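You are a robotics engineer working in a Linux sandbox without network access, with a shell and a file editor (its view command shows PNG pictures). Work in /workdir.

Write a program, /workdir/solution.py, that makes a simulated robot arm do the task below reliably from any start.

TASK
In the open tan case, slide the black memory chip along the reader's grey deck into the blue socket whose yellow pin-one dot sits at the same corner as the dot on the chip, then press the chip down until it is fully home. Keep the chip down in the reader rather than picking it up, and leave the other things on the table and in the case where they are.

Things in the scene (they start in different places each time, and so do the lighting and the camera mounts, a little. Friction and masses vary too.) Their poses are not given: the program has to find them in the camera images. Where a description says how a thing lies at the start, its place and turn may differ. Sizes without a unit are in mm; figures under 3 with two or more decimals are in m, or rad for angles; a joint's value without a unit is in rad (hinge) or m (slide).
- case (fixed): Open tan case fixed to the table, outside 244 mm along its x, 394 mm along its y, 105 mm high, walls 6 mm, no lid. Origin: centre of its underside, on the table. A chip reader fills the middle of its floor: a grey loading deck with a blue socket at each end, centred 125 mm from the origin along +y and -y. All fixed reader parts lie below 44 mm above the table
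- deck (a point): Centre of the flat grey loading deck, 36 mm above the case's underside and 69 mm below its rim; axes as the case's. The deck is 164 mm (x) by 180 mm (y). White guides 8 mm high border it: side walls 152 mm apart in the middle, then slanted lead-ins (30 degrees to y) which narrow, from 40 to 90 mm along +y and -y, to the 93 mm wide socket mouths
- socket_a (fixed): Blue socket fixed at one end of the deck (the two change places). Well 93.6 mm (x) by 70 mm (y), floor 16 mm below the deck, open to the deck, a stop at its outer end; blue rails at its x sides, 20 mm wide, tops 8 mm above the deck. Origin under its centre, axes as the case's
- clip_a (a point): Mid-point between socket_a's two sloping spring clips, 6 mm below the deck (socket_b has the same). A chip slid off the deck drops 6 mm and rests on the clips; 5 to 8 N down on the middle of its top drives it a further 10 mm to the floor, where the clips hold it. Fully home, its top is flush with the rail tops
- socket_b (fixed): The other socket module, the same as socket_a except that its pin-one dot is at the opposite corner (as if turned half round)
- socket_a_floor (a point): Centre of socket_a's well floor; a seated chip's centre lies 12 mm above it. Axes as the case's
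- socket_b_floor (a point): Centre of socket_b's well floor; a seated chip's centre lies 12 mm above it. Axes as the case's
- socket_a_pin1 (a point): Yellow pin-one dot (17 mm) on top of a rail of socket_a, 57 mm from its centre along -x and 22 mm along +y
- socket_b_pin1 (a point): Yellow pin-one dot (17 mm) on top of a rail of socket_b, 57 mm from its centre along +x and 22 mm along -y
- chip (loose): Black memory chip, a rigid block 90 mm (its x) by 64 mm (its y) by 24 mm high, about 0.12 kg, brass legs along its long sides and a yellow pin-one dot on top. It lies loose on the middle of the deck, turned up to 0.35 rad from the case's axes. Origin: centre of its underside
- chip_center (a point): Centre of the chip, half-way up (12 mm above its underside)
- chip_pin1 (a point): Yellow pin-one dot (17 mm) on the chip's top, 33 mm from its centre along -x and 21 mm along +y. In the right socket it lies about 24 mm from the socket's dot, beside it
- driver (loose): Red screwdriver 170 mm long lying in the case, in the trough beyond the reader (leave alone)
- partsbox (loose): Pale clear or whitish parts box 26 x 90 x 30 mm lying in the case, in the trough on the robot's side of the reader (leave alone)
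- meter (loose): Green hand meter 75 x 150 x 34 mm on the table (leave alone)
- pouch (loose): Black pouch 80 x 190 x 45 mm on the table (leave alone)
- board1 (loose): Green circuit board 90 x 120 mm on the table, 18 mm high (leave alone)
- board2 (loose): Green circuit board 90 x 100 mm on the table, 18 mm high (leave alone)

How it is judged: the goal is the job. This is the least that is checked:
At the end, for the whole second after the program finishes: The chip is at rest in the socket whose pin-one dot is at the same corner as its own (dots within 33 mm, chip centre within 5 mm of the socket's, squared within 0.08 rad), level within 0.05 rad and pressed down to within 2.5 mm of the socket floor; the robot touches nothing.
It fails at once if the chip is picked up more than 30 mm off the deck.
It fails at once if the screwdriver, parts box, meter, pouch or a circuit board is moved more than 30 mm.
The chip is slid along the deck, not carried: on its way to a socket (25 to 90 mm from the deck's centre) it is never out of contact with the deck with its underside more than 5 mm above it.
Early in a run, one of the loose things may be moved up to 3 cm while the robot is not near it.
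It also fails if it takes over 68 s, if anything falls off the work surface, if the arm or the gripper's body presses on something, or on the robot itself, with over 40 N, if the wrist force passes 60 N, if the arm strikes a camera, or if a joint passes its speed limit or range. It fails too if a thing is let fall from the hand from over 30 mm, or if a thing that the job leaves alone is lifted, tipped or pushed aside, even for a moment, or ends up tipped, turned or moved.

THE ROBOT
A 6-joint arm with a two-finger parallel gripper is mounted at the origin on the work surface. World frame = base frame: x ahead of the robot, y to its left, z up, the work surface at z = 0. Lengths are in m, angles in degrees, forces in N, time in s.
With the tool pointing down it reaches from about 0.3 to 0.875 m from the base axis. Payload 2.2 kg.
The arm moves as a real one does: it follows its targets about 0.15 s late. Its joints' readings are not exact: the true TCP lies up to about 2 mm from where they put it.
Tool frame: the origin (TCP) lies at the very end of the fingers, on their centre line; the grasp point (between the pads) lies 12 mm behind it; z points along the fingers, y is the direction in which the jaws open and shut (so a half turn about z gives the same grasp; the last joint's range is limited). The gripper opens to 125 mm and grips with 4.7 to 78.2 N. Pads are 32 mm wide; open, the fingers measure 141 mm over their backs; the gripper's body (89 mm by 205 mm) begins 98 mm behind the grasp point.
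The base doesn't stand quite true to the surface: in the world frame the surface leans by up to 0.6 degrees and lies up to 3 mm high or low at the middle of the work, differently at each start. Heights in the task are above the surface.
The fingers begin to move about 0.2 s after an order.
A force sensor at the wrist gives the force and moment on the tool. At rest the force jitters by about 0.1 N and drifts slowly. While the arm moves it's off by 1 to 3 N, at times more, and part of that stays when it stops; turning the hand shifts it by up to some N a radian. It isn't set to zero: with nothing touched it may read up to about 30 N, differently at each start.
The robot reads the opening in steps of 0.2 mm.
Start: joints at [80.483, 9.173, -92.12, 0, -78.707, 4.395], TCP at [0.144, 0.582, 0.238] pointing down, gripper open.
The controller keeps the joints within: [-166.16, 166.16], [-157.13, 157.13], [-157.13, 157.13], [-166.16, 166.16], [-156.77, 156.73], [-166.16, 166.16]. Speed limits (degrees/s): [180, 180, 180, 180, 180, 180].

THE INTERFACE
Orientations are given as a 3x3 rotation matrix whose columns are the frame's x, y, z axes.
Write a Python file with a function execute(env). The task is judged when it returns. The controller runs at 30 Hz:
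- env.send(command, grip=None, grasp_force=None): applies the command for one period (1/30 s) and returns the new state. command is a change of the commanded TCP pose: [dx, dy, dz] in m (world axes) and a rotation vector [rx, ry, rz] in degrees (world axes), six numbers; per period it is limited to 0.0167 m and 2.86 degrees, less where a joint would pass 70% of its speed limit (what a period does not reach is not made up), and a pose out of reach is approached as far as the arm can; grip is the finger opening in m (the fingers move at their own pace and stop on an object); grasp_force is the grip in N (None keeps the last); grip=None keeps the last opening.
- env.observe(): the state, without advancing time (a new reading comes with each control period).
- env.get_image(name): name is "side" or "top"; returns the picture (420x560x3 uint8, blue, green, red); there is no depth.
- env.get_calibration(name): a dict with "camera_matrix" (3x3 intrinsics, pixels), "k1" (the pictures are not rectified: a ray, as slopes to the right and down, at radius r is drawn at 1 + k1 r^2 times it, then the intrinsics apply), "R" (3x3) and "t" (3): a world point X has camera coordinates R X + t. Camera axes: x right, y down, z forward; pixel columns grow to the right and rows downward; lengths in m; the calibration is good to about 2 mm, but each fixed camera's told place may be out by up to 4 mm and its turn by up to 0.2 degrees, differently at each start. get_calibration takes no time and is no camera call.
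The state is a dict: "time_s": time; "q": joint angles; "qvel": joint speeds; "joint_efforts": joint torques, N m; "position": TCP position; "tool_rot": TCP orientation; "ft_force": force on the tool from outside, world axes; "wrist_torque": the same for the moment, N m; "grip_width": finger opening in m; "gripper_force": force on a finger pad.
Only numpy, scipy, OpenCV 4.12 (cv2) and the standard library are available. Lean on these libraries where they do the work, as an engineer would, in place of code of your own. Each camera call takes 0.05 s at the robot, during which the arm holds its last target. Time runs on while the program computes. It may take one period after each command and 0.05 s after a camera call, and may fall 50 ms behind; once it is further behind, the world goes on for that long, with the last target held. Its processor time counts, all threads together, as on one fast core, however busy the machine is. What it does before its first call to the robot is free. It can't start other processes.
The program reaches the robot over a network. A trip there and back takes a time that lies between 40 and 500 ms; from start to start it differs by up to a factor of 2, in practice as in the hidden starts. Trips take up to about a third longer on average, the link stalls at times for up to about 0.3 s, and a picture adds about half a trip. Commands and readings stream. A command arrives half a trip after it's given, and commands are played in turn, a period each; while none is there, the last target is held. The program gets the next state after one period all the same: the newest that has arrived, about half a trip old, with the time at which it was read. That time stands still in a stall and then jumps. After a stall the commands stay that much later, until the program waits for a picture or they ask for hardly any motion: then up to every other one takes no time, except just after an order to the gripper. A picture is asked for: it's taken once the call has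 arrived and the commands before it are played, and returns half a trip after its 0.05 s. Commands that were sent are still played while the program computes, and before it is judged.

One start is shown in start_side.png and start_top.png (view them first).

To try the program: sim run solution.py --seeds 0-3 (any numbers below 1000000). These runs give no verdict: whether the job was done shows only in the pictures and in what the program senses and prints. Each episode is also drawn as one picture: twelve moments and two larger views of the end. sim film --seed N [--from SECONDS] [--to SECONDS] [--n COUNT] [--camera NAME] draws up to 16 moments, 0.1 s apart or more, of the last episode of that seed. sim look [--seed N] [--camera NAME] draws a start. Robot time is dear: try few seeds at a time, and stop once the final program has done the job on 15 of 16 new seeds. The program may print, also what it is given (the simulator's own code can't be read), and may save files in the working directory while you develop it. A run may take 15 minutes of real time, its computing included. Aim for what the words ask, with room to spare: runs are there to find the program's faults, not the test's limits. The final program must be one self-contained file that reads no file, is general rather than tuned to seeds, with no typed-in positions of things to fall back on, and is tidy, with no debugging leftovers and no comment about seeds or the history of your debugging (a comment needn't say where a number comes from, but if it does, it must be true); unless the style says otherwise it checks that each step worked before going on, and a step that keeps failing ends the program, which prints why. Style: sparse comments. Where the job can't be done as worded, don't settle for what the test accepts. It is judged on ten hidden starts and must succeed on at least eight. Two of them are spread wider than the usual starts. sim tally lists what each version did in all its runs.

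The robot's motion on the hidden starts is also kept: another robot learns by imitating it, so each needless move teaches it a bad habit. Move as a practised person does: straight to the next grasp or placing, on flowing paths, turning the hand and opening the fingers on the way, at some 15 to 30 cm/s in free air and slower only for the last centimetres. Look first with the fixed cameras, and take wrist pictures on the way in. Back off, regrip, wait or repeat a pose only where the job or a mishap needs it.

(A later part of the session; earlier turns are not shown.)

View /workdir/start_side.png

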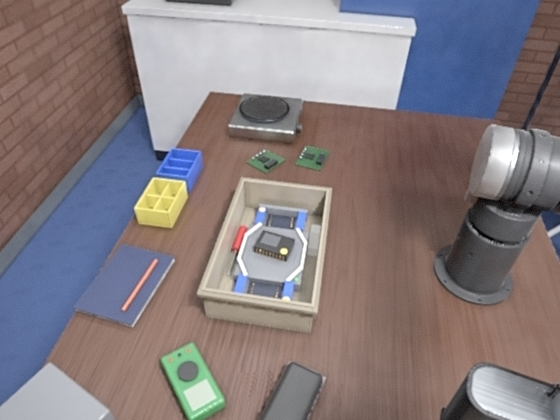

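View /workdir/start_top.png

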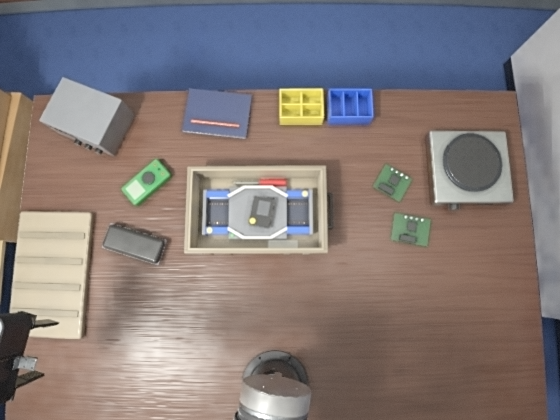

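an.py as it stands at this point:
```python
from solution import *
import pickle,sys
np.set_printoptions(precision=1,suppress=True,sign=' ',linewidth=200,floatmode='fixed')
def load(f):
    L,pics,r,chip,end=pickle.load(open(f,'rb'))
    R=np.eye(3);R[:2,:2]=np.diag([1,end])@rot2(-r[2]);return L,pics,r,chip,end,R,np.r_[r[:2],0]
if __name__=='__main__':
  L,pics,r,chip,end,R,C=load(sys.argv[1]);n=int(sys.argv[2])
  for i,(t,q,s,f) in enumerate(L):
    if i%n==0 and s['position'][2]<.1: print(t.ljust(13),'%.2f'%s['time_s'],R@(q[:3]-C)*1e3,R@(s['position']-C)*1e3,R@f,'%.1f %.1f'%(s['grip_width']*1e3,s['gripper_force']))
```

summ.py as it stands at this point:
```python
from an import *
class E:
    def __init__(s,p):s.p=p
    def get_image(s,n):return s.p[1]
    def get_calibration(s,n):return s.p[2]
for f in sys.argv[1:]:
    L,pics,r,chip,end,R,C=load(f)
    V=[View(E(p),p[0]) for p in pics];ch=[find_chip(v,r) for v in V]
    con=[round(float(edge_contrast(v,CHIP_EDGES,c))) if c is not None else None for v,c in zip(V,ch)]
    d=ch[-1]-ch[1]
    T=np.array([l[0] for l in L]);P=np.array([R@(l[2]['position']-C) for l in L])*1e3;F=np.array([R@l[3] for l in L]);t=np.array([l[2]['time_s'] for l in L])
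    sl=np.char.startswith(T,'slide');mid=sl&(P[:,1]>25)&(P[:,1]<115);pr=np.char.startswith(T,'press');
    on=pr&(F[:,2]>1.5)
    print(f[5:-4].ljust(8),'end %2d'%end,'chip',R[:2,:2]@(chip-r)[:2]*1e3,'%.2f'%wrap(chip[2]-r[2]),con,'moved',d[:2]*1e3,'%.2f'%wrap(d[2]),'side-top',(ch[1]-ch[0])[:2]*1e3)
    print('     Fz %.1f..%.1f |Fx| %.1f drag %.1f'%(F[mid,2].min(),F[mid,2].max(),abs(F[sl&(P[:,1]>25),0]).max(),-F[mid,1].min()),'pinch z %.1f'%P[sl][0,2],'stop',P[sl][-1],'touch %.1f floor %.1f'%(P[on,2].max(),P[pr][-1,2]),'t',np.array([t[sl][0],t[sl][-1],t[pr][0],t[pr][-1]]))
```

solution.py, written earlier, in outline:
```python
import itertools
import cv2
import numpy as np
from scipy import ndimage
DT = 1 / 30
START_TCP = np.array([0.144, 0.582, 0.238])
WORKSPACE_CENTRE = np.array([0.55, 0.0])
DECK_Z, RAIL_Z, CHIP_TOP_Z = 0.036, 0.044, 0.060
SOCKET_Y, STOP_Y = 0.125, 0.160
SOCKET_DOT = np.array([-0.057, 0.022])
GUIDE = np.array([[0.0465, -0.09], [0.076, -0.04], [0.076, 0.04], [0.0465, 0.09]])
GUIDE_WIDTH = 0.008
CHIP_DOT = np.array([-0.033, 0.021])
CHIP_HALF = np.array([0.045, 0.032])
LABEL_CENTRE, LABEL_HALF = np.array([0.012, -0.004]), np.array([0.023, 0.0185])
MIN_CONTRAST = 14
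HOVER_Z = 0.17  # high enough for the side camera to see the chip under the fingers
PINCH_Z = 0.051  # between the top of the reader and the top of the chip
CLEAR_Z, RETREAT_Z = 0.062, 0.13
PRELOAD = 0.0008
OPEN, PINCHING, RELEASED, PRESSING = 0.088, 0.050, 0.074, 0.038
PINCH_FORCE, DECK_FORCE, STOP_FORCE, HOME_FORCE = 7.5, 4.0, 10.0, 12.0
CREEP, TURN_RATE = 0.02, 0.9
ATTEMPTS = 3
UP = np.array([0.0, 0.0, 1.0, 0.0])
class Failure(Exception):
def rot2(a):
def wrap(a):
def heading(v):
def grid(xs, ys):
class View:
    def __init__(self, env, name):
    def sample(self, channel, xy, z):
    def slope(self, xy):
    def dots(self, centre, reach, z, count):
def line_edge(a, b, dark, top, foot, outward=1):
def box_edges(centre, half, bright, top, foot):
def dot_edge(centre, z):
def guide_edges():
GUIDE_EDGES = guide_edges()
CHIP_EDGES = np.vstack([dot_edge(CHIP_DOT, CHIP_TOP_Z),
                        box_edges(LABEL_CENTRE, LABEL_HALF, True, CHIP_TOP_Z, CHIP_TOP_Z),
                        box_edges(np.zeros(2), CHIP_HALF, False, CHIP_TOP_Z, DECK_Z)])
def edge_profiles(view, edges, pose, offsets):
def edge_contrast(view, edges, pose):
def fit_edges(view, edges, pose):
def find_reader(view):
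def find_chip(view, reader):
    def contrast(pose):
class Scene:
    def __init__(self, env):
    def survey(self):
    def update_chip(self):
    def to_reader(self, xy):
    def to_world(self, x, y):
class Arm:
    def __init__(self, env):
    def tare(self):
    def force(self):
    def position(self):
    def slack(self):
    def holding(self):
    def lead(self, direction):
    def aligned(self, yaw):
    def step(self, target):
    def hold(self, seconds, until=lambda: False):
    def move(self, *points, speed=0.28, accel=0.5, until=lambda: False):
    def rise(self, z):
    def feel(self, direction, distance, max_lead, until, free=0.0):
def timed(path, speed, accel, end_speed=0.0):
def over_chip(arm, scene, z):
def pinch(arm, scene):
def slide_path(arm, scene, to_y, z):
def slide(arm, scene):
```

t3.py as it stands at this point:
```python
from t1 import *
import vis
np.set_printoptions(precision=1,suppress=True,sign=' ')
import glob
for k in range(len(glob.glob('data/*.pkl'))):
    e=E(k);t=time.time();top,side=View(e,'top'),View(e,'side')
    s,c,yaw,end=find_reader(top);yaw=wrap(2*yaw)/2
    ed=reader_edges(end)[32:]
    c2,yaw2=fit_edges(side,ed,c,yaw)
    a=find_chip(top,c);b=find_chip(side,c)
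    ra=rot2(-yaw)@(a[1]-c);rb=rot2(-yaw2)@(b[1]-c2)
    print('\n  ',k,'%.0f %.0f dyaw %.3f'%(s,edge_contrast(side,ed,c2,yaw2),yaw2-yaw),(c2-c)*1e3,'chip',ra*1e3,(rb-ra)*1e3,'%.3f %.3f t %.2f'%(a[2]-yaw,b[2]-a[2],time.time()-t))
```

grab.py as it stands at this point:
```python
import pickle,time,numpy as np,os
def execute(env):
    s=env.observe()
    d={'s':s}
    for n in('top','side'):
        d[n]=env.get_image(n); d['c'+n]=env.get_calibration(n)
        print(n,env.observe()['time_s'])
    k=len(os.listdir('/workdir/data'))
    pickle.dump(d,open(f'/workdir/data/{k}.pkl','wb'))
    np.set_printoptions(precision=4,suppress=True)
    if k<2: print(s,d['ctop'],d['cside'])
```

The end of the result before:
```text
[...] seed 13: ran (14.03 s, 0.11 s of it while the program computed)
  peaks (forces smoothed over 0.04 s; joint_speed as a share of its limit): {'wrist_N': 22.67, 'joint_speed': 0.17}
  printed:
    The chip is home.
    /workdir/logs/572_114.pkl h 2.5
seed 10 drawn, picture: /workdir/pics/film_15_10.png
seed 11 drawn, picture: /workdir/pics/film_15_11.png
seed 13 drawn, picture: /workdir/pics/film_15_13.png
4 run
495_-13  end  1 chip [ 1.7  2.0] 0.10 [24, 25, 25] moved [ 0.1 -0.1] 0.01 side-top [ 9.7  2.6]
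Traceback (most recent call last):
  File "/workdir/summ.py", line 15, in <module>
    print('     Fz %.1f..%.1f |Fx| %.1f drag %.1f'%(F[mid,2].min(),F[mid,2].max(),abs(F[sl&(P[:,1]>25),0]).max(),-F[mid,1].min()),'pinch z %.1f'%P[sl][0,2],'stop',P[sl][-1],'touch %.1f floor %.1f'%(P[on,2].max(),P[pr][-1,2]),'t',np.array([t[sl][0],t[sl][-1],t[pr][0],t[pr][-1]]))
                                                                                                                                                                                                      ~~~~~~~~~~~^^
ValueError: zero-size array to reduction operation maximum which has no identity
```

```bash
cd /workdir; python3 an.py logs/579_-59.pkl 9;  python3 an.py logs/495_-13.pkl 3; sim look --seed 12 --camera top; cp pics/look_12.png l12t.png; sim run grab.py --seeds 12-12; python3 -c "
import pickle,cv2,numpy as np
d=pickle.load(open('data/8.pkl','rb'));R=[np.hstack([d['top'],d['side'],d['side']*0])]
for f in ('579_-59','495_-13'):
    p=pickle.load(open(f'logs/{f}.pkl','rb'))[1];R.append(np.hstack([x[1] for x in p[:3]]))
cv2.imwrite('z.png',np.vstack(R))"
```

View /workdir/z.png

View /workdir/pics/film_15_10.png

View /workdir/pics/film_15_11.png

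```text
pinch.move    5.23 [  3.6 -14.4  51.7] [  6.8 -15.1  97.3] [-1.1 -1.5  1.2] 88.1 0.0
pinch.hold    5.54 [  3.6 -14.4  50.2] [  3.0 -14.6  60.9] [-0.5 -1.8 -1.4] 88.1 0.0
pinch.hold    5.85 [  3.6 -14.4  50.2] [  4.1 -14.7  51.4] [-0.8 -1.0 -1.0] 88.1 0.0
slide.step    6.15 [  3.3 -12.2  50.4] [  4.3 -14.8  51.3] [ 0.1  0.3  1.5] 64.0 7.5
slide.step    6.46 [  0.3   8.7  50.4] [  4.3 -14.8  51.3] [-0.1 -0.0  3.9] 64.0 7.5
slide.step    6.75 [-2.0 44.2 50.6] [ 3.1 -3.7 51.2] [ 1.0 -1.8  8.4] 64.0 7.5
slide.step    7.05 [-2.0 80.1 50.8] [-2.2  5.6 50.9] [ 2.1 -1.8  8.2] 64.0 7.6
slide.step    7.36 [ -2.0 109.2  51.1] [-6.0 26.2 49.7] [ 1.0 -2.0 10.2] 64.4 7.8
slide.feel    7.66 [ -2.0 118.7  51.3] [-7.3 50.7 48.7] [ 0.8 -1.8 10.5] 64.6 7.9
slide.feel    7.93 [ -2.0 124.7  51.3] [-4.8 59.7 48.7] [ 4.4 -5.5  7.8] 64.8 7.8
slide.feel    8.26 [ -2.0 128.2  51.3] [-2.8 63.4 48.7] [ 6.3 -8.1  6.6] 64.8 7.8
slide.move    8.56 [ -2.0 128.3  51.3] [-1.5 66.4 48.7] [  8.9 -10.5   6.0] 64.8 7.7
slide.move    8.85 [ -2.0 105.5  51.3] [-1.9 71.2 49.0] [ 8.9  1.2  3.3] 64.8 7.7
slide.move    9.14 [-2.0 75.7 51.3] [-7.4 49.9 48.4] [ 0.8  3.1  9.4] 65.0 7.9
slide.move    9.45 [-2.0 48.4 51.3] [-8.9 19.6 47.6] [ 0.1  4.0  9.6] 65.2 7.9
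slide.step    9.76 [-0.9 50.8 50.7] [-8.6 -4.8 47.7] [ 0.3  2.3  9.7] 65.2 7.9
slide.step    10.04 [-0.0 76.5 51.3] [-7.8 -3.6 47.5] [-1.4 -3.4 11.4] 65.2 7.7
slide.step    10.34 [   0.0  107.1   51.6] [-6.5 23.4 47.5] [-0.0 -1.2  8.7] 65.2 7.7
slide.feel    10.65 [ -0.0 118.0  51.8] [-7.1 52.7 47.4] [ 0.8 -0.7  7.0] 65.2 7.6
slide.feel    10.96 [ -0.0 124.0  51.8] [-4.6 61.2 47.5] [ 4.9 -5.1  2.7] 65.2 7.5
slide.feel    11.12 [ -0.0 128.2  51.8] [-3.4 63.6 47.6] [ 7.5 -7.0  2.1] 65.2 7.5
slide.feel    11.55 [   0.0  128.6   51.8] [-2.5 70.6 47.9] [ 8.2 -1.4  1.0] 65.2 7.5
slide.feel    11.85 [   0.0  129.1   51.8] [-2.5 71.7 48.0] [ 8.7 -2.3  1.0] 65.2 7.5
slide.feel    12.16 [   0.0  129.5   51.8] [-2.4 72.0 48.0] [ 8.6 -2.3  1.0] 65.2 7.5
slide.feel    12.45 [   0.0  130.0   51.8] [-2.5 72.2 48.0] [ 8.6 -2.3  1.2] 65.2 7.5
slide.feel    12.74 [   0.0  130.4   51.8] [-2.4 72.4 48.0] [ 8.7 -2.2  1.1] 65.2 7.5
slide.feel    12.96 [   0.0  130.9   51.8] [-2.4 72.6 48.0] [ 8.7 -2.4  1.2] 65.2 7.5
slide.feel    13.34 [   0.0  131.3   51.8] [-2.4 72.9 48.0] [ 8.6 -2.3  1.3] 65.2 7.5
slide.feel    13.65 [   0.0  131.8   51.8] [-2.4 73.2 48.0] [ 8.5 -2.4  1.5] 65.2 7.5
slide.feel    13.95 [   0.0  132.2   51.8] [-2.3 73.6 48.0] [ 8.7 -2.5  1.5] 65.2 7.5
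slide.feel    14.25 [   0.0  132.7   51.8] [-2.3 73.9 47.9] [ 8.7 -2.4  1.4] 65.2 7.5
slide.feel    14.55 [   0.0  133.1   51.8] [-2.3 74.2 47.9] [ 8.7 -2.4  1.6] 65.2 7.5
slide.feel    14.86 [   0.0  133.6   51.8] [-2.3 74.5 47.9] [ 8.5 -2.6  1.3] 65.2 7.5
slide.feel    15.16 [   0.0  134.0   51.8] [-2.3 74.8 47.9] [ 8.8 -2.5  1.7] 65.2 7.5
slide.feel    15.45 [   0.0  134.5   51.8] [-2.3 75.1 47.9] [ 8.6 -2.8  1.7] 65.2 7.5
slide.feel    15.76 [   0.0  134.9   51.8] [-2.3 75.5 47.9] [ 8.5 -2.5  1.9] 65.2 7.5
slide.feel    16.04 [   0.0  135.4   51.8] [-2.3 75.7 47.9] [ 8.7 -2.4  2.0] 65.2 7.5
slide.feel    16.35 [   0.0  135.8   51.8] [-2.3 76.1 47.9] [ 8.5 -2.6  2.0] 65.2 7.5
slide.feel    16.65 [   0.0  136.3   51.8] [-2.2 76.4 47.9] [ 8.6 -2.6  2.1] 65.2 7.5
slide.feel    16.95 [   0.0  136.7   51.8] [-2.2 76.7 47.9] [ 8.8 -2.6  2.2] 65.2 7.6
slide.feel    17.23 [   0.0  137.2   51.8] [-2.2 77.0 47.9] [ 8.6 -2.9  2.3] 65.2 7.6
slide.feel    17.55 [   0.0  137.6   51.8] [-2.3 77.4 47.9] [ 8.7 -2.5  2.1] 65.2 7.6
slide.feel    17.85 [   0.0  138.1   51.8] [-2.2 77.7 47.9] [ 8.8 -2.6  2.1] 65.2 7.6
slide.feel    18.15 [   0.0  138.5   51.8] [-2.2 78.0 47.9] [ 8.5 -2.3  2.1] 65.2 7.6
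slide.feel    18.46 [   0.0  139.0   51.8] [-2.2 78.4 47.9] [ 8.7 -2.4  2.3] 65.2 7.6
slide.feel    18.76 [   0.0  139.4   51.8] [-2.2 78.8 47.9] [ 8.7 -2.5  2.3] 65.2 7.6
slide.feel    19.05 [   0.0  139.9   51.8] [-2.2 79.0 47.9] [ 8.4 -2.6  2.6] 65.2 7.6
slide.feel    19.35 [   0.0  140.3   51.8] [-2.2 79.3 47.9] [ 8.7 -2.3  2.5] 65.2 7.6
slide.feel    19.66 [   0.0  140.8   51.8] [-2.2 79.8 47.9] [ 8.5 -2.3  2.7] 65.2 7.6
slide.feel    19.95 [   0.0  141.2   51.8] [-2.1 79.9 47.8] [ 8.6 -2.6  2.7] 65.2 7.6
slide.feel    20.25 [   0.0  141.7   51.8] [-2.1 80.3 47.9] [ 8.8 -2.7  2.7] 65.2 7.6
slide.feel    20.55 [   0.0  142.1   51.8] [-2.1 80.7 47.8] [ 8.9 -2.4  3.1] 65.2 7.6
slide.feel    20.85 [   0.0  142.6   51.8] [-2.1 81.0 47.8] [ 8.8 -2.5  2.9] 65.2 7.6
slide.feel    21.13 [   0.0  143.0   51.8] [-2.1 81.3 47.8] [ 8.8 -2.9  3.2] 65.2 7.6
slide.feel    21.46 [   0.0  143.5   51.8] [-2.1 81.7 47.8] [ 8.7 -2.5  3.2] 65.2 7.6
slide.feel    21.76 [   0.0  143.9   51.8] [-2.1 81.9 47.8] [ 8.8 -2.7  3.0] 65.2 7.6
slide.feel    22.06 [   0.0  144.4   51.8] [-2.1 82.2 47.8] [ 8.8 -2.6  3.0] 65.2 7.6
slide.feel    22.35 [   0.0  144.8   51.8] [-2.1 82.5 47.8] [ 8.8 -2.7  3.3] 65.2 7.6
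slide.feel    22.65 [   0.0  145.3   51.8] [-2.1 82.9 47.8] [ 8.9 -2.6  3.4] 65.2 7.6
slide.feel    22.95 [   0.0  145.7   51.8] [-2.0 83.2 47.8] [ 8.7 -2.8  3.3] 65.2 7.6
slide.feel    23.25 [   0.0  146.2   51.8] [-2.1 83.6 47.8] [ 8.7 -2.7  3.4] 65.2 7.6
slide.feel    23.55 [   0.0  146.6   51.8] [-2.1 83.8 47.7] [ 8.7 -2.9  3.5] 65.2 7.6
slide.feel    23.86 [   0.0  147.1   51.8] [-2.0 84.2 47.8] [ 8.8 -2.7  3.7] 65.2 7.6
slide.feel    24.15 [   0.0  147.5   51.8] [-2.1 84.5 47.7] [ 8.9 -3.0  3.5] 65.2 7.6
slide.feel    24.45 [   0.0  148.0   51.8] [-2.0 84.9 47.7] [ 8.7 -2.9  3.7] 65.2 7.7
hold.step     24.75 [   0.0  148.0   51.8] [-2.0 85.2 47.8] [ 8.7 -2.8  3.9] 65.2 7.7
rise.move     25.06 [   0.0  148.0   69.2] [-10.1  87.5  45.3] [ 1.7  0.3  1.5] 73.9 0.0
rise.move     25.35 [   0.0  148.0  116.7] [-10.2  87.7  69.3] [ 0.9  1.3 -0.3] 74.1 0.0
pinch.move    4.75 [  1.7   2.0  56.6] [  1.4   2.2  99.9] [-2.8  0.1 -0.6] 88.1 0.0
pinch.move    4.86 [  1.7   2.0  54.2] [  1.1   2.1  84.1] [-2.6  0.7 -1.1] 88.1 0.0
pinch.hold    4.95 [  1.7   2.0  54.0] [  1.3   2.1  73.6] [-2.4  0.5 -1.3] 88.1 0.0
pinch.hold    5.06 [  1.7   2.0  54.0] [  1.6   2.3  64.4] [-2.2 -0.4 -0.6] 88.1 0.0
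pinch.hold    5.15 [  1.7   2.0  54.0] [  1.7   2.3  59.1] [-2.8  1.2  0.0] 88.1 0.0
pinch.hold    5.25 [  1.7   2.0  54.0] [  1.8   2.3  56.0] [-2.2  1.0 -1.0] 88.1 0.0
pinch.hold    5.35 [  1.7   2.0  54.0] [  2.1   2.4  55.2] [-2.3  0.6 -0.5] 88.1 0.0
pinch.hold    5.46 [  1.7   2.0  54.0] [  2.3   2.3  55.1] [-2.0 -0.3  0.0] 74.9 0.0
slide.step    5.56 [  1.6   2.1  54.2] [  2.3   2.6  55.1] [ 0.0  0.0  0.0] 63.8 7.5
slide.step    5.65 [  1.3   4.1  54.2] [  2.3   2.5  55.0] [-0.3  0.1  1.3] 63.8 7.5
slide.step    5.75 [  0.7   8.6  54.1] [  2.3   2.5  55.0] [-0.3  0.2  2.3] 63.8 7.5
slide.step    5.86 [-0.1 15.6 54.1] [  2.3   2.5  55.0] [-0.5  0.3  3.3] 63.8 7.5
slide.step    5.96 [-1.0 25.0 54.1] [  2.3   2.5  55.0] [-0.1  0.5  3.6] 63.8 7.5
slide.step    6.06 [-1.7 36.6 54.1] [  2.2   3.2  55.0] [ 0.3 -1.8  3.3] 63.8 7.5
slide.step    6.15 [-2.0 48.5 54.1] [  1.7   6.9  55.0] [ 0.7 -2.5  5.3] 63.8 7.5
slide.step    6.26 [-2.0 60.5 54.2] [  0.6  13.7  55.0] [ 0.3 -2.5  7.7] 63.8 7.5
slide.step    6.36 [-2.0 72.4 54.3] [-0.4 22.4 54.9] [ 0.4 -4.1  9.7] 63.8 7.5
slide.step    6.46 [-2.0 84.3 54.4] [-1.1 33.4 54.9] [ 0.1 -3.2  9.0] 63.8 7.5
slide.step    6.55 [-2.0 95.7 54.5] [-1.3 44.1 54.8] [-1.1 -3.0  9.7] 63.8 7.5
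slide.step    6.65 [ -2.0 104.6  54.6] [  0.2  54.9  54.8] [ 1.5 -4.8  6.4] 63.8 7.5
slide.move    6.75 [ -2.0 109.0  54.6] [  3.9  63.1  55.6] [ 11.6 -13.9   2.4] 64.4 7.7
slide.move    6.86 [ -2.0 104.9  54.6] [  5.3  75.9  56.3] [ 12.2 -13.3   4.5] 83.3 7.5
slide.move    6.95 [-2.0 96.1 54.6] [  5.4  86.3  56.1] [ 13.3 -15.4   5.2] 103.4 7.5
slide.move    7.05 [-2.0 86.2 54.6] [  5.3  95.9  56.0] [ 11.5 -14.3   4.7] 122.3 7.5
slide.move    7.16 [-2.0 76.3 54.6] [   1.8  104.7   55.3] [ 17.1 -20.7   5.8] 107.0 0.0
slide.move    7.26 [-2.0 66.4 54.6] [ -3.7 104.8  52.6] [-3.7  1.9 -1.9] 60.3 0.0
slide.move    7.34 [-2.0 56.4 54.6] [ -2.8 100.9  53.8] [-0.9  1.9 -0.6] 51.8 0.0
slide.move    7.46 [-2.0 46.8 54.6] [-2.3 89.9 54.6] [-0.7  2.2 -0.1] 50.2 0.5
slide.move    7.56 [-2.0 41.1 54.6] [-1.6 80.5 55.8] [-1.7  2.6  3.1] 50.0 4.5
slide.step    7.66 [-2.0 40.1 54.3] [-0.8 71.3 57.5] [-6.0  7.4 16.2] 50.0 11.2
slide.step    7.75 [-1.5 42.0 54.6] [-0.5 62.0 57.6] [-3.6  6.9 11.1] 50.0 6.4
slide.step    7.85 [-0.7 46.3 54.8] [-0.2 52.5 57.7] [-2.1  4.7 12.5] 50.0 6.2
slide.step    7.96 [-0.0 53.1 54.9] [-0.1 45.4 57.7] [-2.7  3.6 11.2] 50.0 6.1
slide.step    8.04 [-0.0 62.2 55.1] [  0.1  43.2  57.7] [-2.4  4.0 12.4] 50.0 6.1
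slide.step    8.16 [-0.0 73.5 55.2] [  0.3  42.8  57.7] [-1.3  2.7 12.1] 50.0 6.7
slide.step    8.25 [  0.0  85.2  55.5] [  0.3  43.0  57.8] [-2.6 -1.8 15.9] 50.0 8.5
slide.step    8.36 [  0.0  96.2  55.7] [-0.3 45.8 58.0] [-3.7 -9.3 18.7] 49.8 10.0
slide.step    8.45 [ -0.0 105.0  55.8] [-1.3 53.1 58.0] [ -6.7 -10.8  21.3] 49.8 10.8
slide.step    8.55 [ -0.0 111.3  55.8] [-1.4 63.7 58.5] [-7.1 -9.8 22.4] 49.8 11.1
slide.step    8.65 [ -0.0 115.2  55.8] [  1.0  76.2  57.3] [-0.9 -5.8  6.1] 50.0 3.8
slide.feel    8.75 [   0.0  117.3   55.8] [-0.8 90.2 55.5] [-1.2  1.0 -0.4] 50.0 0.0
slide.feel    8.86 [   0.0  119.3   55.8] [ -0.1 100.8  55.5] [-0.1 -1.9  0.3] 50.0 0.2
slide.feel    8.96 [   0.0  121.3   55.8] [   0.2  108.5   55.8] [ 0.3 -0.6  0.6] 50.0 0.2
slide.feel    9.05 [   0.0  123.3   55.8] [   0.1  113.3   55.9] [-0.2 -0.8 -0.5] 50.0 0.2
slide.feel    9.16 [   0.0  125.3   55.8] [   0.0  116.5   56.0] [-0.2 -1.1 -0.4] 50.0 0.2
slide.feel    9.25 [   0.0  127.3   55.8] [   0.1  118.6   56.1] [ 0.3 -0.8 -0.1] 50.0 0.2
slide.feel    9.36 [   0.0  128.1   55.8] [   0.1  121.0   56.2] [-0.1 -0.1 -0.5] 50.0 0.2
slide.feel    9.44 [   0.0  128.8   55.8] [   0.1  122.7   56.2] [ 0.1 -0.2 -0.3] 50.0 0.2
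slide.feel    9.55 [   0.0  130.0   55.8] [   0.1  125.0   56.2] [-0.0 -0.5 -1.1] 50.0 0.2
slide.feel    9.65 [   0.0  131.6   55.8] [   0.1  127.1   56.2] [-0.3 -0.5 -0.4] 50.0 0.2
slide.feel    9.75 [   0.0  133.3   55.8] [   0.1  128.4   56.2] [ 0.0 -0.1 -0.4] 50.0 0.2
slide.feel    9.86 [   0.0  134.7   55.8] [   0.1  129.4   56.2] [ 0.0 -0.4 -0.3] 50.0 0.2
slide.feel    9.96 [   0.0  136.0   55.8] [ -0.1 130.2  56.2] [-0.7 -1.2  0.1] 50.0 1.1
slide.feel    10.06 [   0.0  136.9   55.8] [ -0.2 130.4  56.2] [ 0.4 -5.1  0.8] 50.0 3.3
slide.feel    10.16 [   0.0  137.6   55.8] [ -0.2 130.5  56.2] [ 1.0 -8.0  1.8] 50.0 4.8
hold.step     10.25 [   0.0  137.8   55.8] [ -0.2 130.6  56.3] [  1.3 -11.0   2.5] 50.0 5.9
hold.step     10.36 [   0.0  137.8   55.8] [ -0.2 130.7  56.2] [  1.5 -12.9   3.1] 50.2 7.0
hold.step     10.46 [   0.0  137.8   55.8] [ -0.3 130.7  56.2] [  1.7 -14.5   3.3] 50.2 7.7
rise.move     10.56 [   0.0  137.8   56.0] [ -0.3 131.2  56.2] [  2.0 -14.4   3.3] 51.0 7.6
rise.move     10.66 [   0.0  137.8   59.9] [ -0.3 131.4  56.2] [  1.8 -14.9   3.5] 51.4 7.6
rise.move     10.76 [   0.0  137.8   68.4] [ -0.4 137.0  56.0] [ 0.4 -7.4  0.8] 64.6 0.1
rise.move     10.86 [   0.0  137.8   81.5] [ -0.1 138.6  56.4] [-0.7  1.3 -0.2] 72.9 0.0
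rise.move     10.95 [   0.0  137.8   98.8] [ -0.4 138.9  56.5] [-0.5  0.4 -0.6] 73.9 0.0
rise.move     11.05 [   0.0  137.8  113.5] [ -1.0 138.6  60.5] [ 0.2  0.1 -1.4] 74.1 0.0
rise.move     11.16 [   0.0  137.8  123.6] [ -0.6 138.6  70.8] [-0.4 -0.1 -1.4] 74.1 0.0
rise.move     11.26 [   0.0  137.8  129.0] [ -0.2 138.7  85.2] [-0.7 -0.1 -0.3] 74.1 0.0
picture: /workdir/pics/look_3.png
seed 12: ran (1.6 s)
  peaks (forces smoothed over 0.04 s; joint_speed as a share of its limit): {'wrist_N': 0.11, 'joint_speed': 0.0}
  printed:
    top 0.1083
    side 0.2667
1 run
cp: cannot stat 'pics/look_12.png': No such file or directory
```

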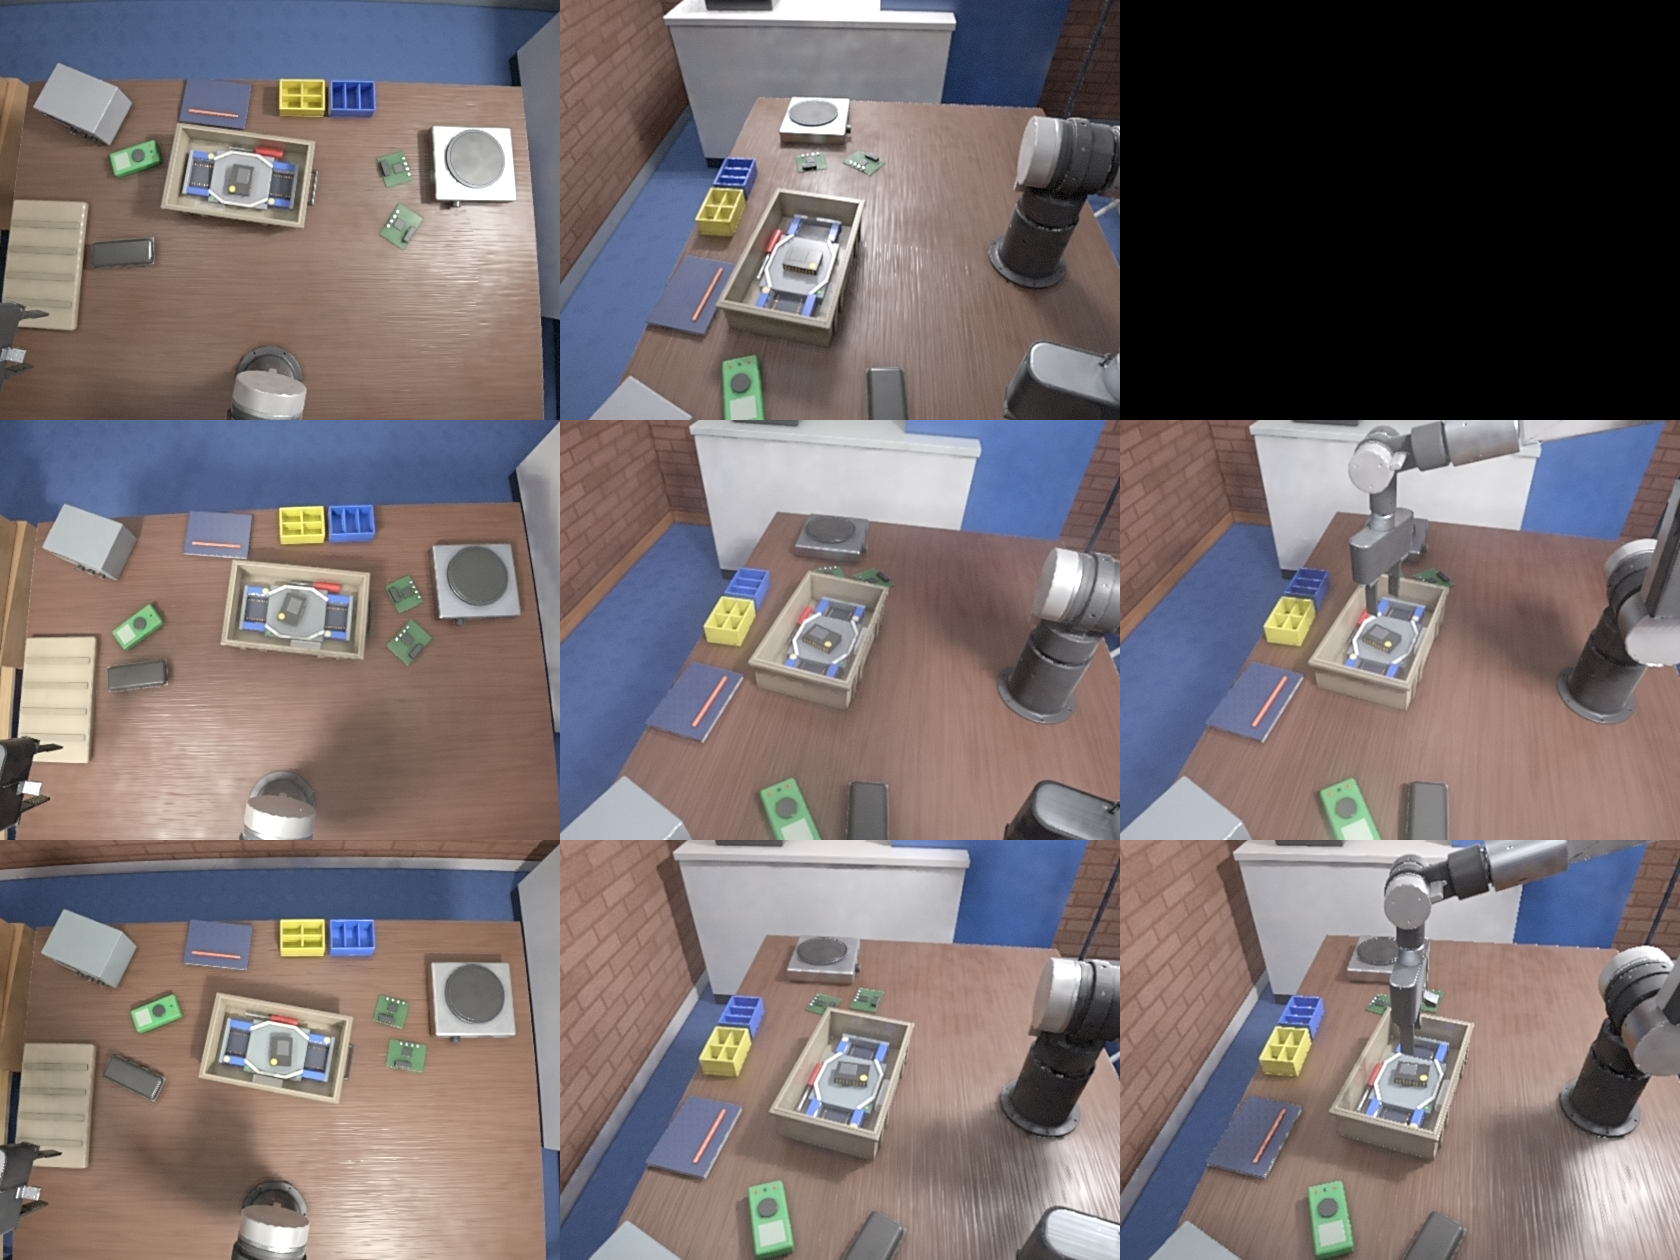

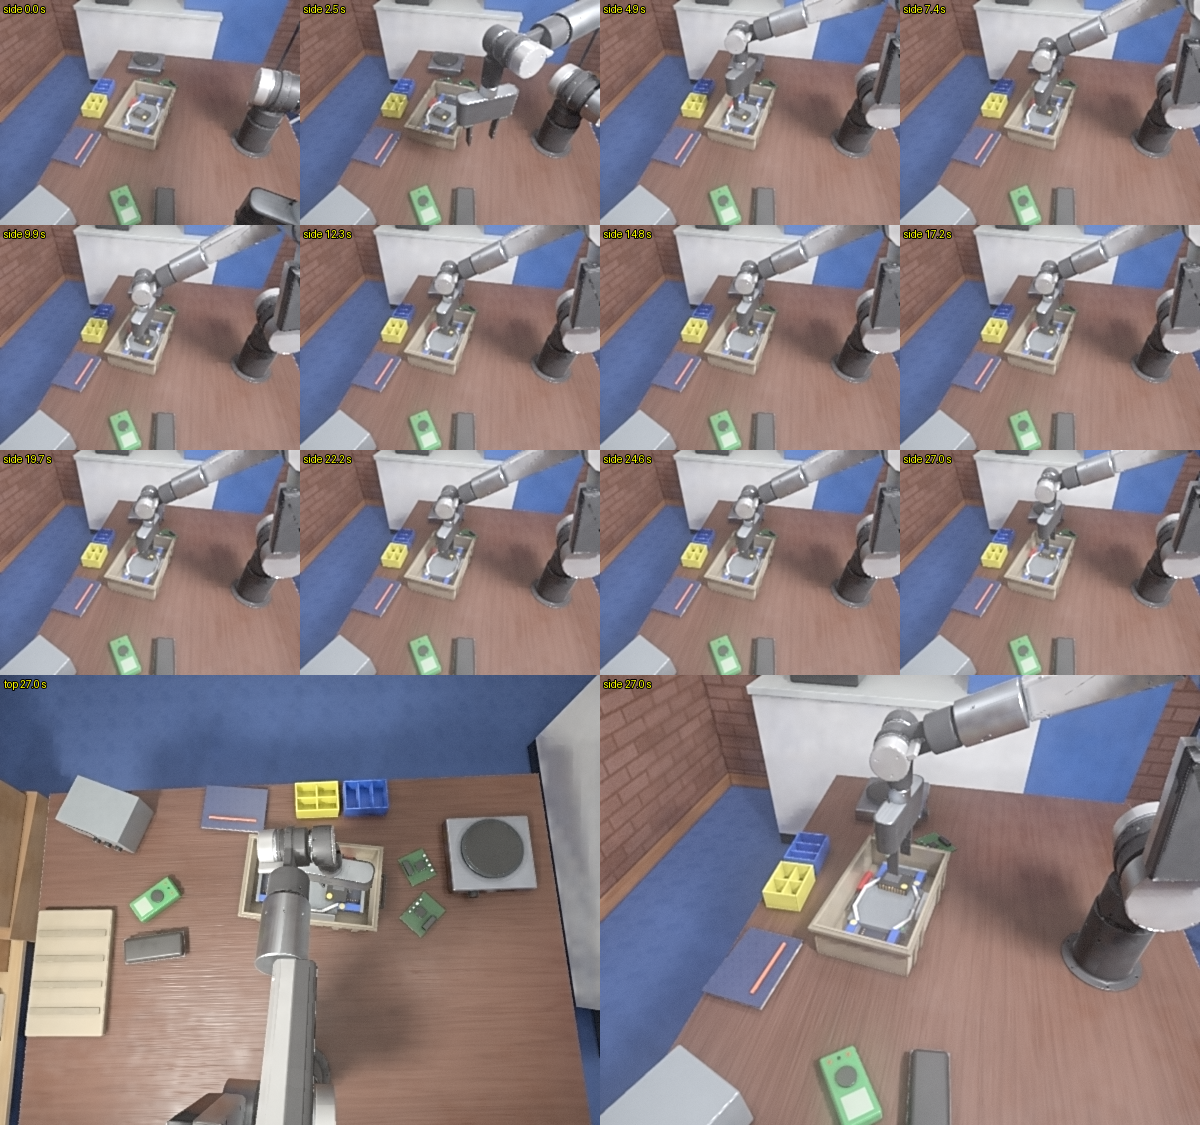

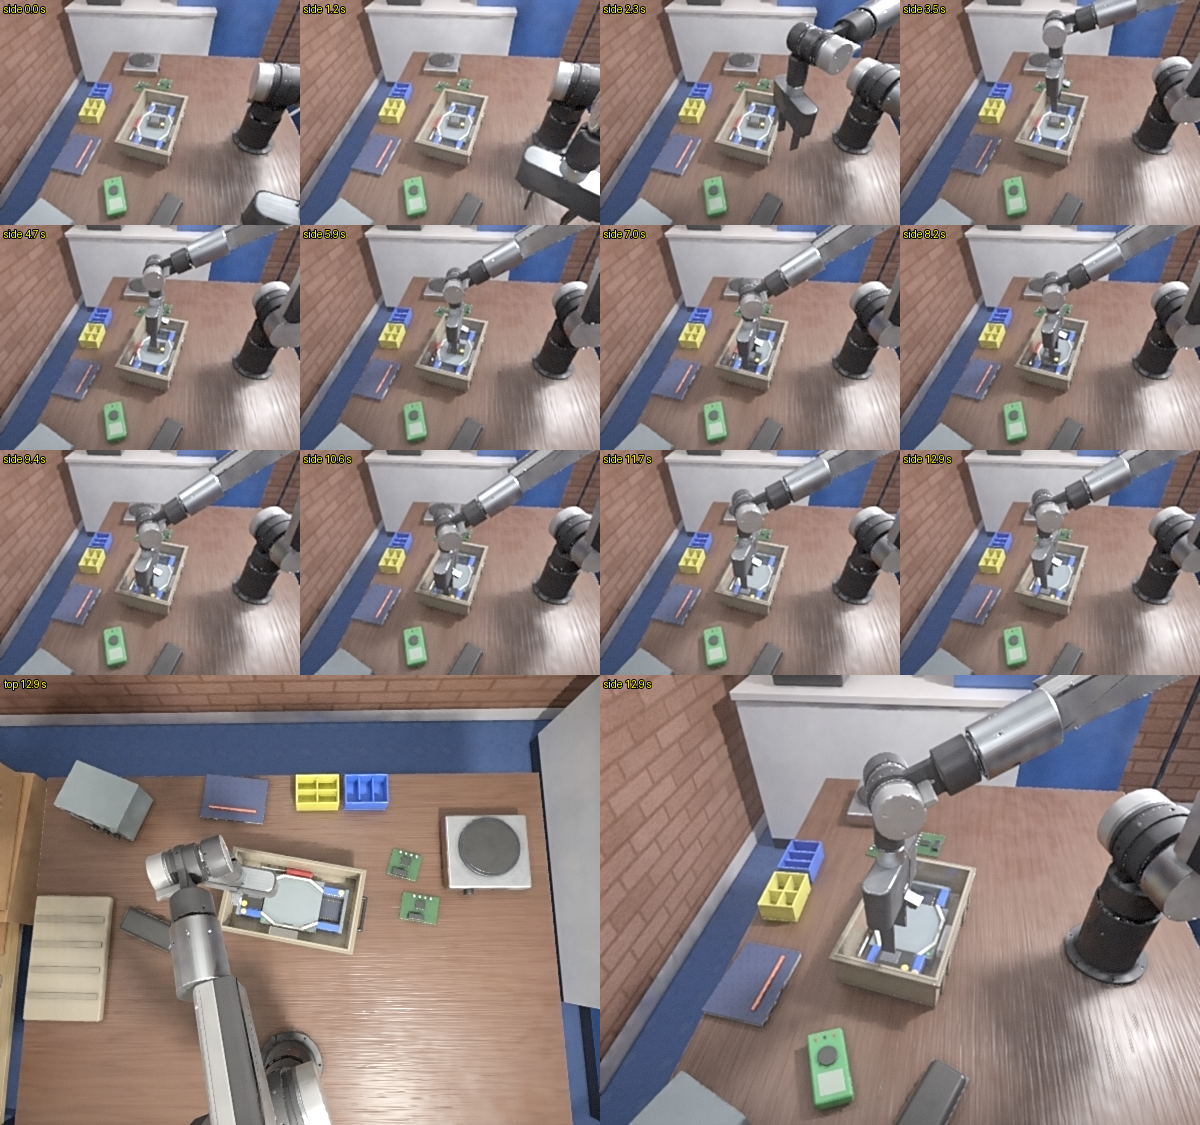

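```bash
cd /workdir; python3 summ.py logs/572_114.pkl; sed -i "s/k=len(os.listdir('\/workdir\/data'))/k=abs(int(d['ctop']['t'][0]*1e6))+100/; /if k<2/d; /print(n,/d" grab.py; sim run grab.py --seeds 20-39 | tail -1
python3 - <<'E'
import pickle,glob
for f in glob.glob('logs/*.pkl'):
    p=pickle.load(open(f,'rb'))[1]
    pickle.dump({'top':p[0][1],'ctop':p[0][2],'side':p[1][1],'cside':p[1][2]},open('data/L'+f[5:],'wb'))
E
cat > t5.py <<'E'
from solution import *
import pickle,glob
np.set_printoptions(precision=1,suppress=True,sign=' ',linewidth=200,floatmode='fixed')
class E:
    def __init__(s,k): s.d=pickle.load(open(k,'rb'))
    def get_image(s,n): return s.d[n]
    def get_calibration(s,n): return s.d['c'+n]
FS=sorted(glob.glob('data/*.pkl'))
if __name__=='__main__':
  T=[]
  for f in FS:
    e=E(f);top,side=View(e,'top'),View(e,'side');r=find_reader(top)
    if r is None: print(f,'NO READER');continue
    r,end=r;r[2]=wrap(2*r[2])/2
    ch=[find_chip(v,r) for v in(top,side)]
    print(f,r[:2]*1e3,'%.2f'%r[2],end,[None if c is None else round(float(edge_contrast(v,CHIP_EDGES,c))) for v,c in zip((top,side),ch)])
    ax=np.arange(.085,-.085,-.001);xy=r[:2]+grid(ax,ax)@rot2(r[2]).T
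    T.append(np.hstack([v.sample(e.d[n],xy,.06) for v,n in((top,'top'),(side,'side'))]))
  while len(T)%5:T.append(T[0]*0)
  cv2.imwrite('z.png',np.vstack([np.hstack(T[i:i+5]) for i in range(0,len(T),5)]))
E
python3 t5.py
```

View /workdir/z.png

```text
572_114  end -1 chip [ -1.8 -13.7] 0.01 [22, 30, 30] moved [ 0.1 -0.1] -0.00 side-top [-5.9 -3.6]
     Fz 3.1..5.8 |Fx| 2.1 drag 1.3 pinch z 54.6 stop [ -0.5 130.2  54.1] touch 54.8 floor 45.1 t [  5.3   8.2   9.3  11.7]
20 run
data/0.pkl [619.0  -8.1] 0.18 -1 [24, 28]
data/1.pkl [ 575.1   47.6] -0.16 -1 [25, 29]
data/16321.pkl [562.3 -87.5] -0.01 -1 [25, 26]
data/19775.pkl [ 487.2  107.4] 0.06 1 [17, 23]
data/2.pkl [572.8  -0.8] 0.04 -1 [23, 27]
data/21755.pkl [ 593.2  105.7] -0.07 1 [23, 30]
data/26257.pkl [ 572.4   28.0] 0.04 1 [22, 17]
data/3.pkl [526.1 -14.0] -0.20 -1 [27, 29]
data/31871.pkl [572.4 -62.6] -0.09 -1 [23, 22]
data/32638.pkl [565.6 -97.4] 0.18 1 [22, 27]
data/33031.pkl [545.9 -72.5] -0.16 -1 [21, 29]
data/36057.pkl [ 552.7   89.6] 0.08 -1 [26, 29]
data/36064.pkl [568.4 -16.8] -0.05 -1 [22, 20]
data/36593.pkl [509.1 -95.1] 0.08 1 [25, 26]
data/4.pkl [514.6 -67.6] -0.09 1 [24, 29]
data/43688.pkl [ 603.0   68.4] 0.06 1 [19, 27]
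data/44259.pkl [ 505.9  152.2] -0.18 -1 [18, 26]
data/46251.pkl [ 589.1   52.7] -0.10 -1 [25, 26]
data/47228.pkl [ 530.9   37.8] -0.07 -1 [16, 24]
data/5.pkl [551.5 -76.6] -0.17 -1 [24, 28]
data/52513.pkl [502.3 -51.1] 0.00 -1 [23, 30]
data/55871.pkl [ 599.4   17.5] -0.08 1 [21, 15]
data/6.pkl [ 499.6   40.4] -0.05 1 [20, 28]
data/65165.pkl [ 480.1   67.1] 0.01 1 [22, 26]
data/69756.pkl [ 565.3   53.8] 0.06 1 [24, 23]
data/7.pkl [ 569.4  145.8] -0.11 -1 [23, 27]
data/71552.pkl [ 509.8  123.3] -0.17 1 [14, 29]
data/75688.pkl [459.3 -81.0] -0.04 -1 [17, 25]
data/8.pkl [ 599.5   99.3] -0.13 -1 [23, None]
data/L495_-13.pkl [495.0  -7.0] -0.19 1 [24, 25]
data/L572_114.pkl [ 575.6  116.8] -0.09 -1 [22, 30]
data/L579_-59.pkl [574.2 -59.8] -0.14 -1 [21, 23]
```

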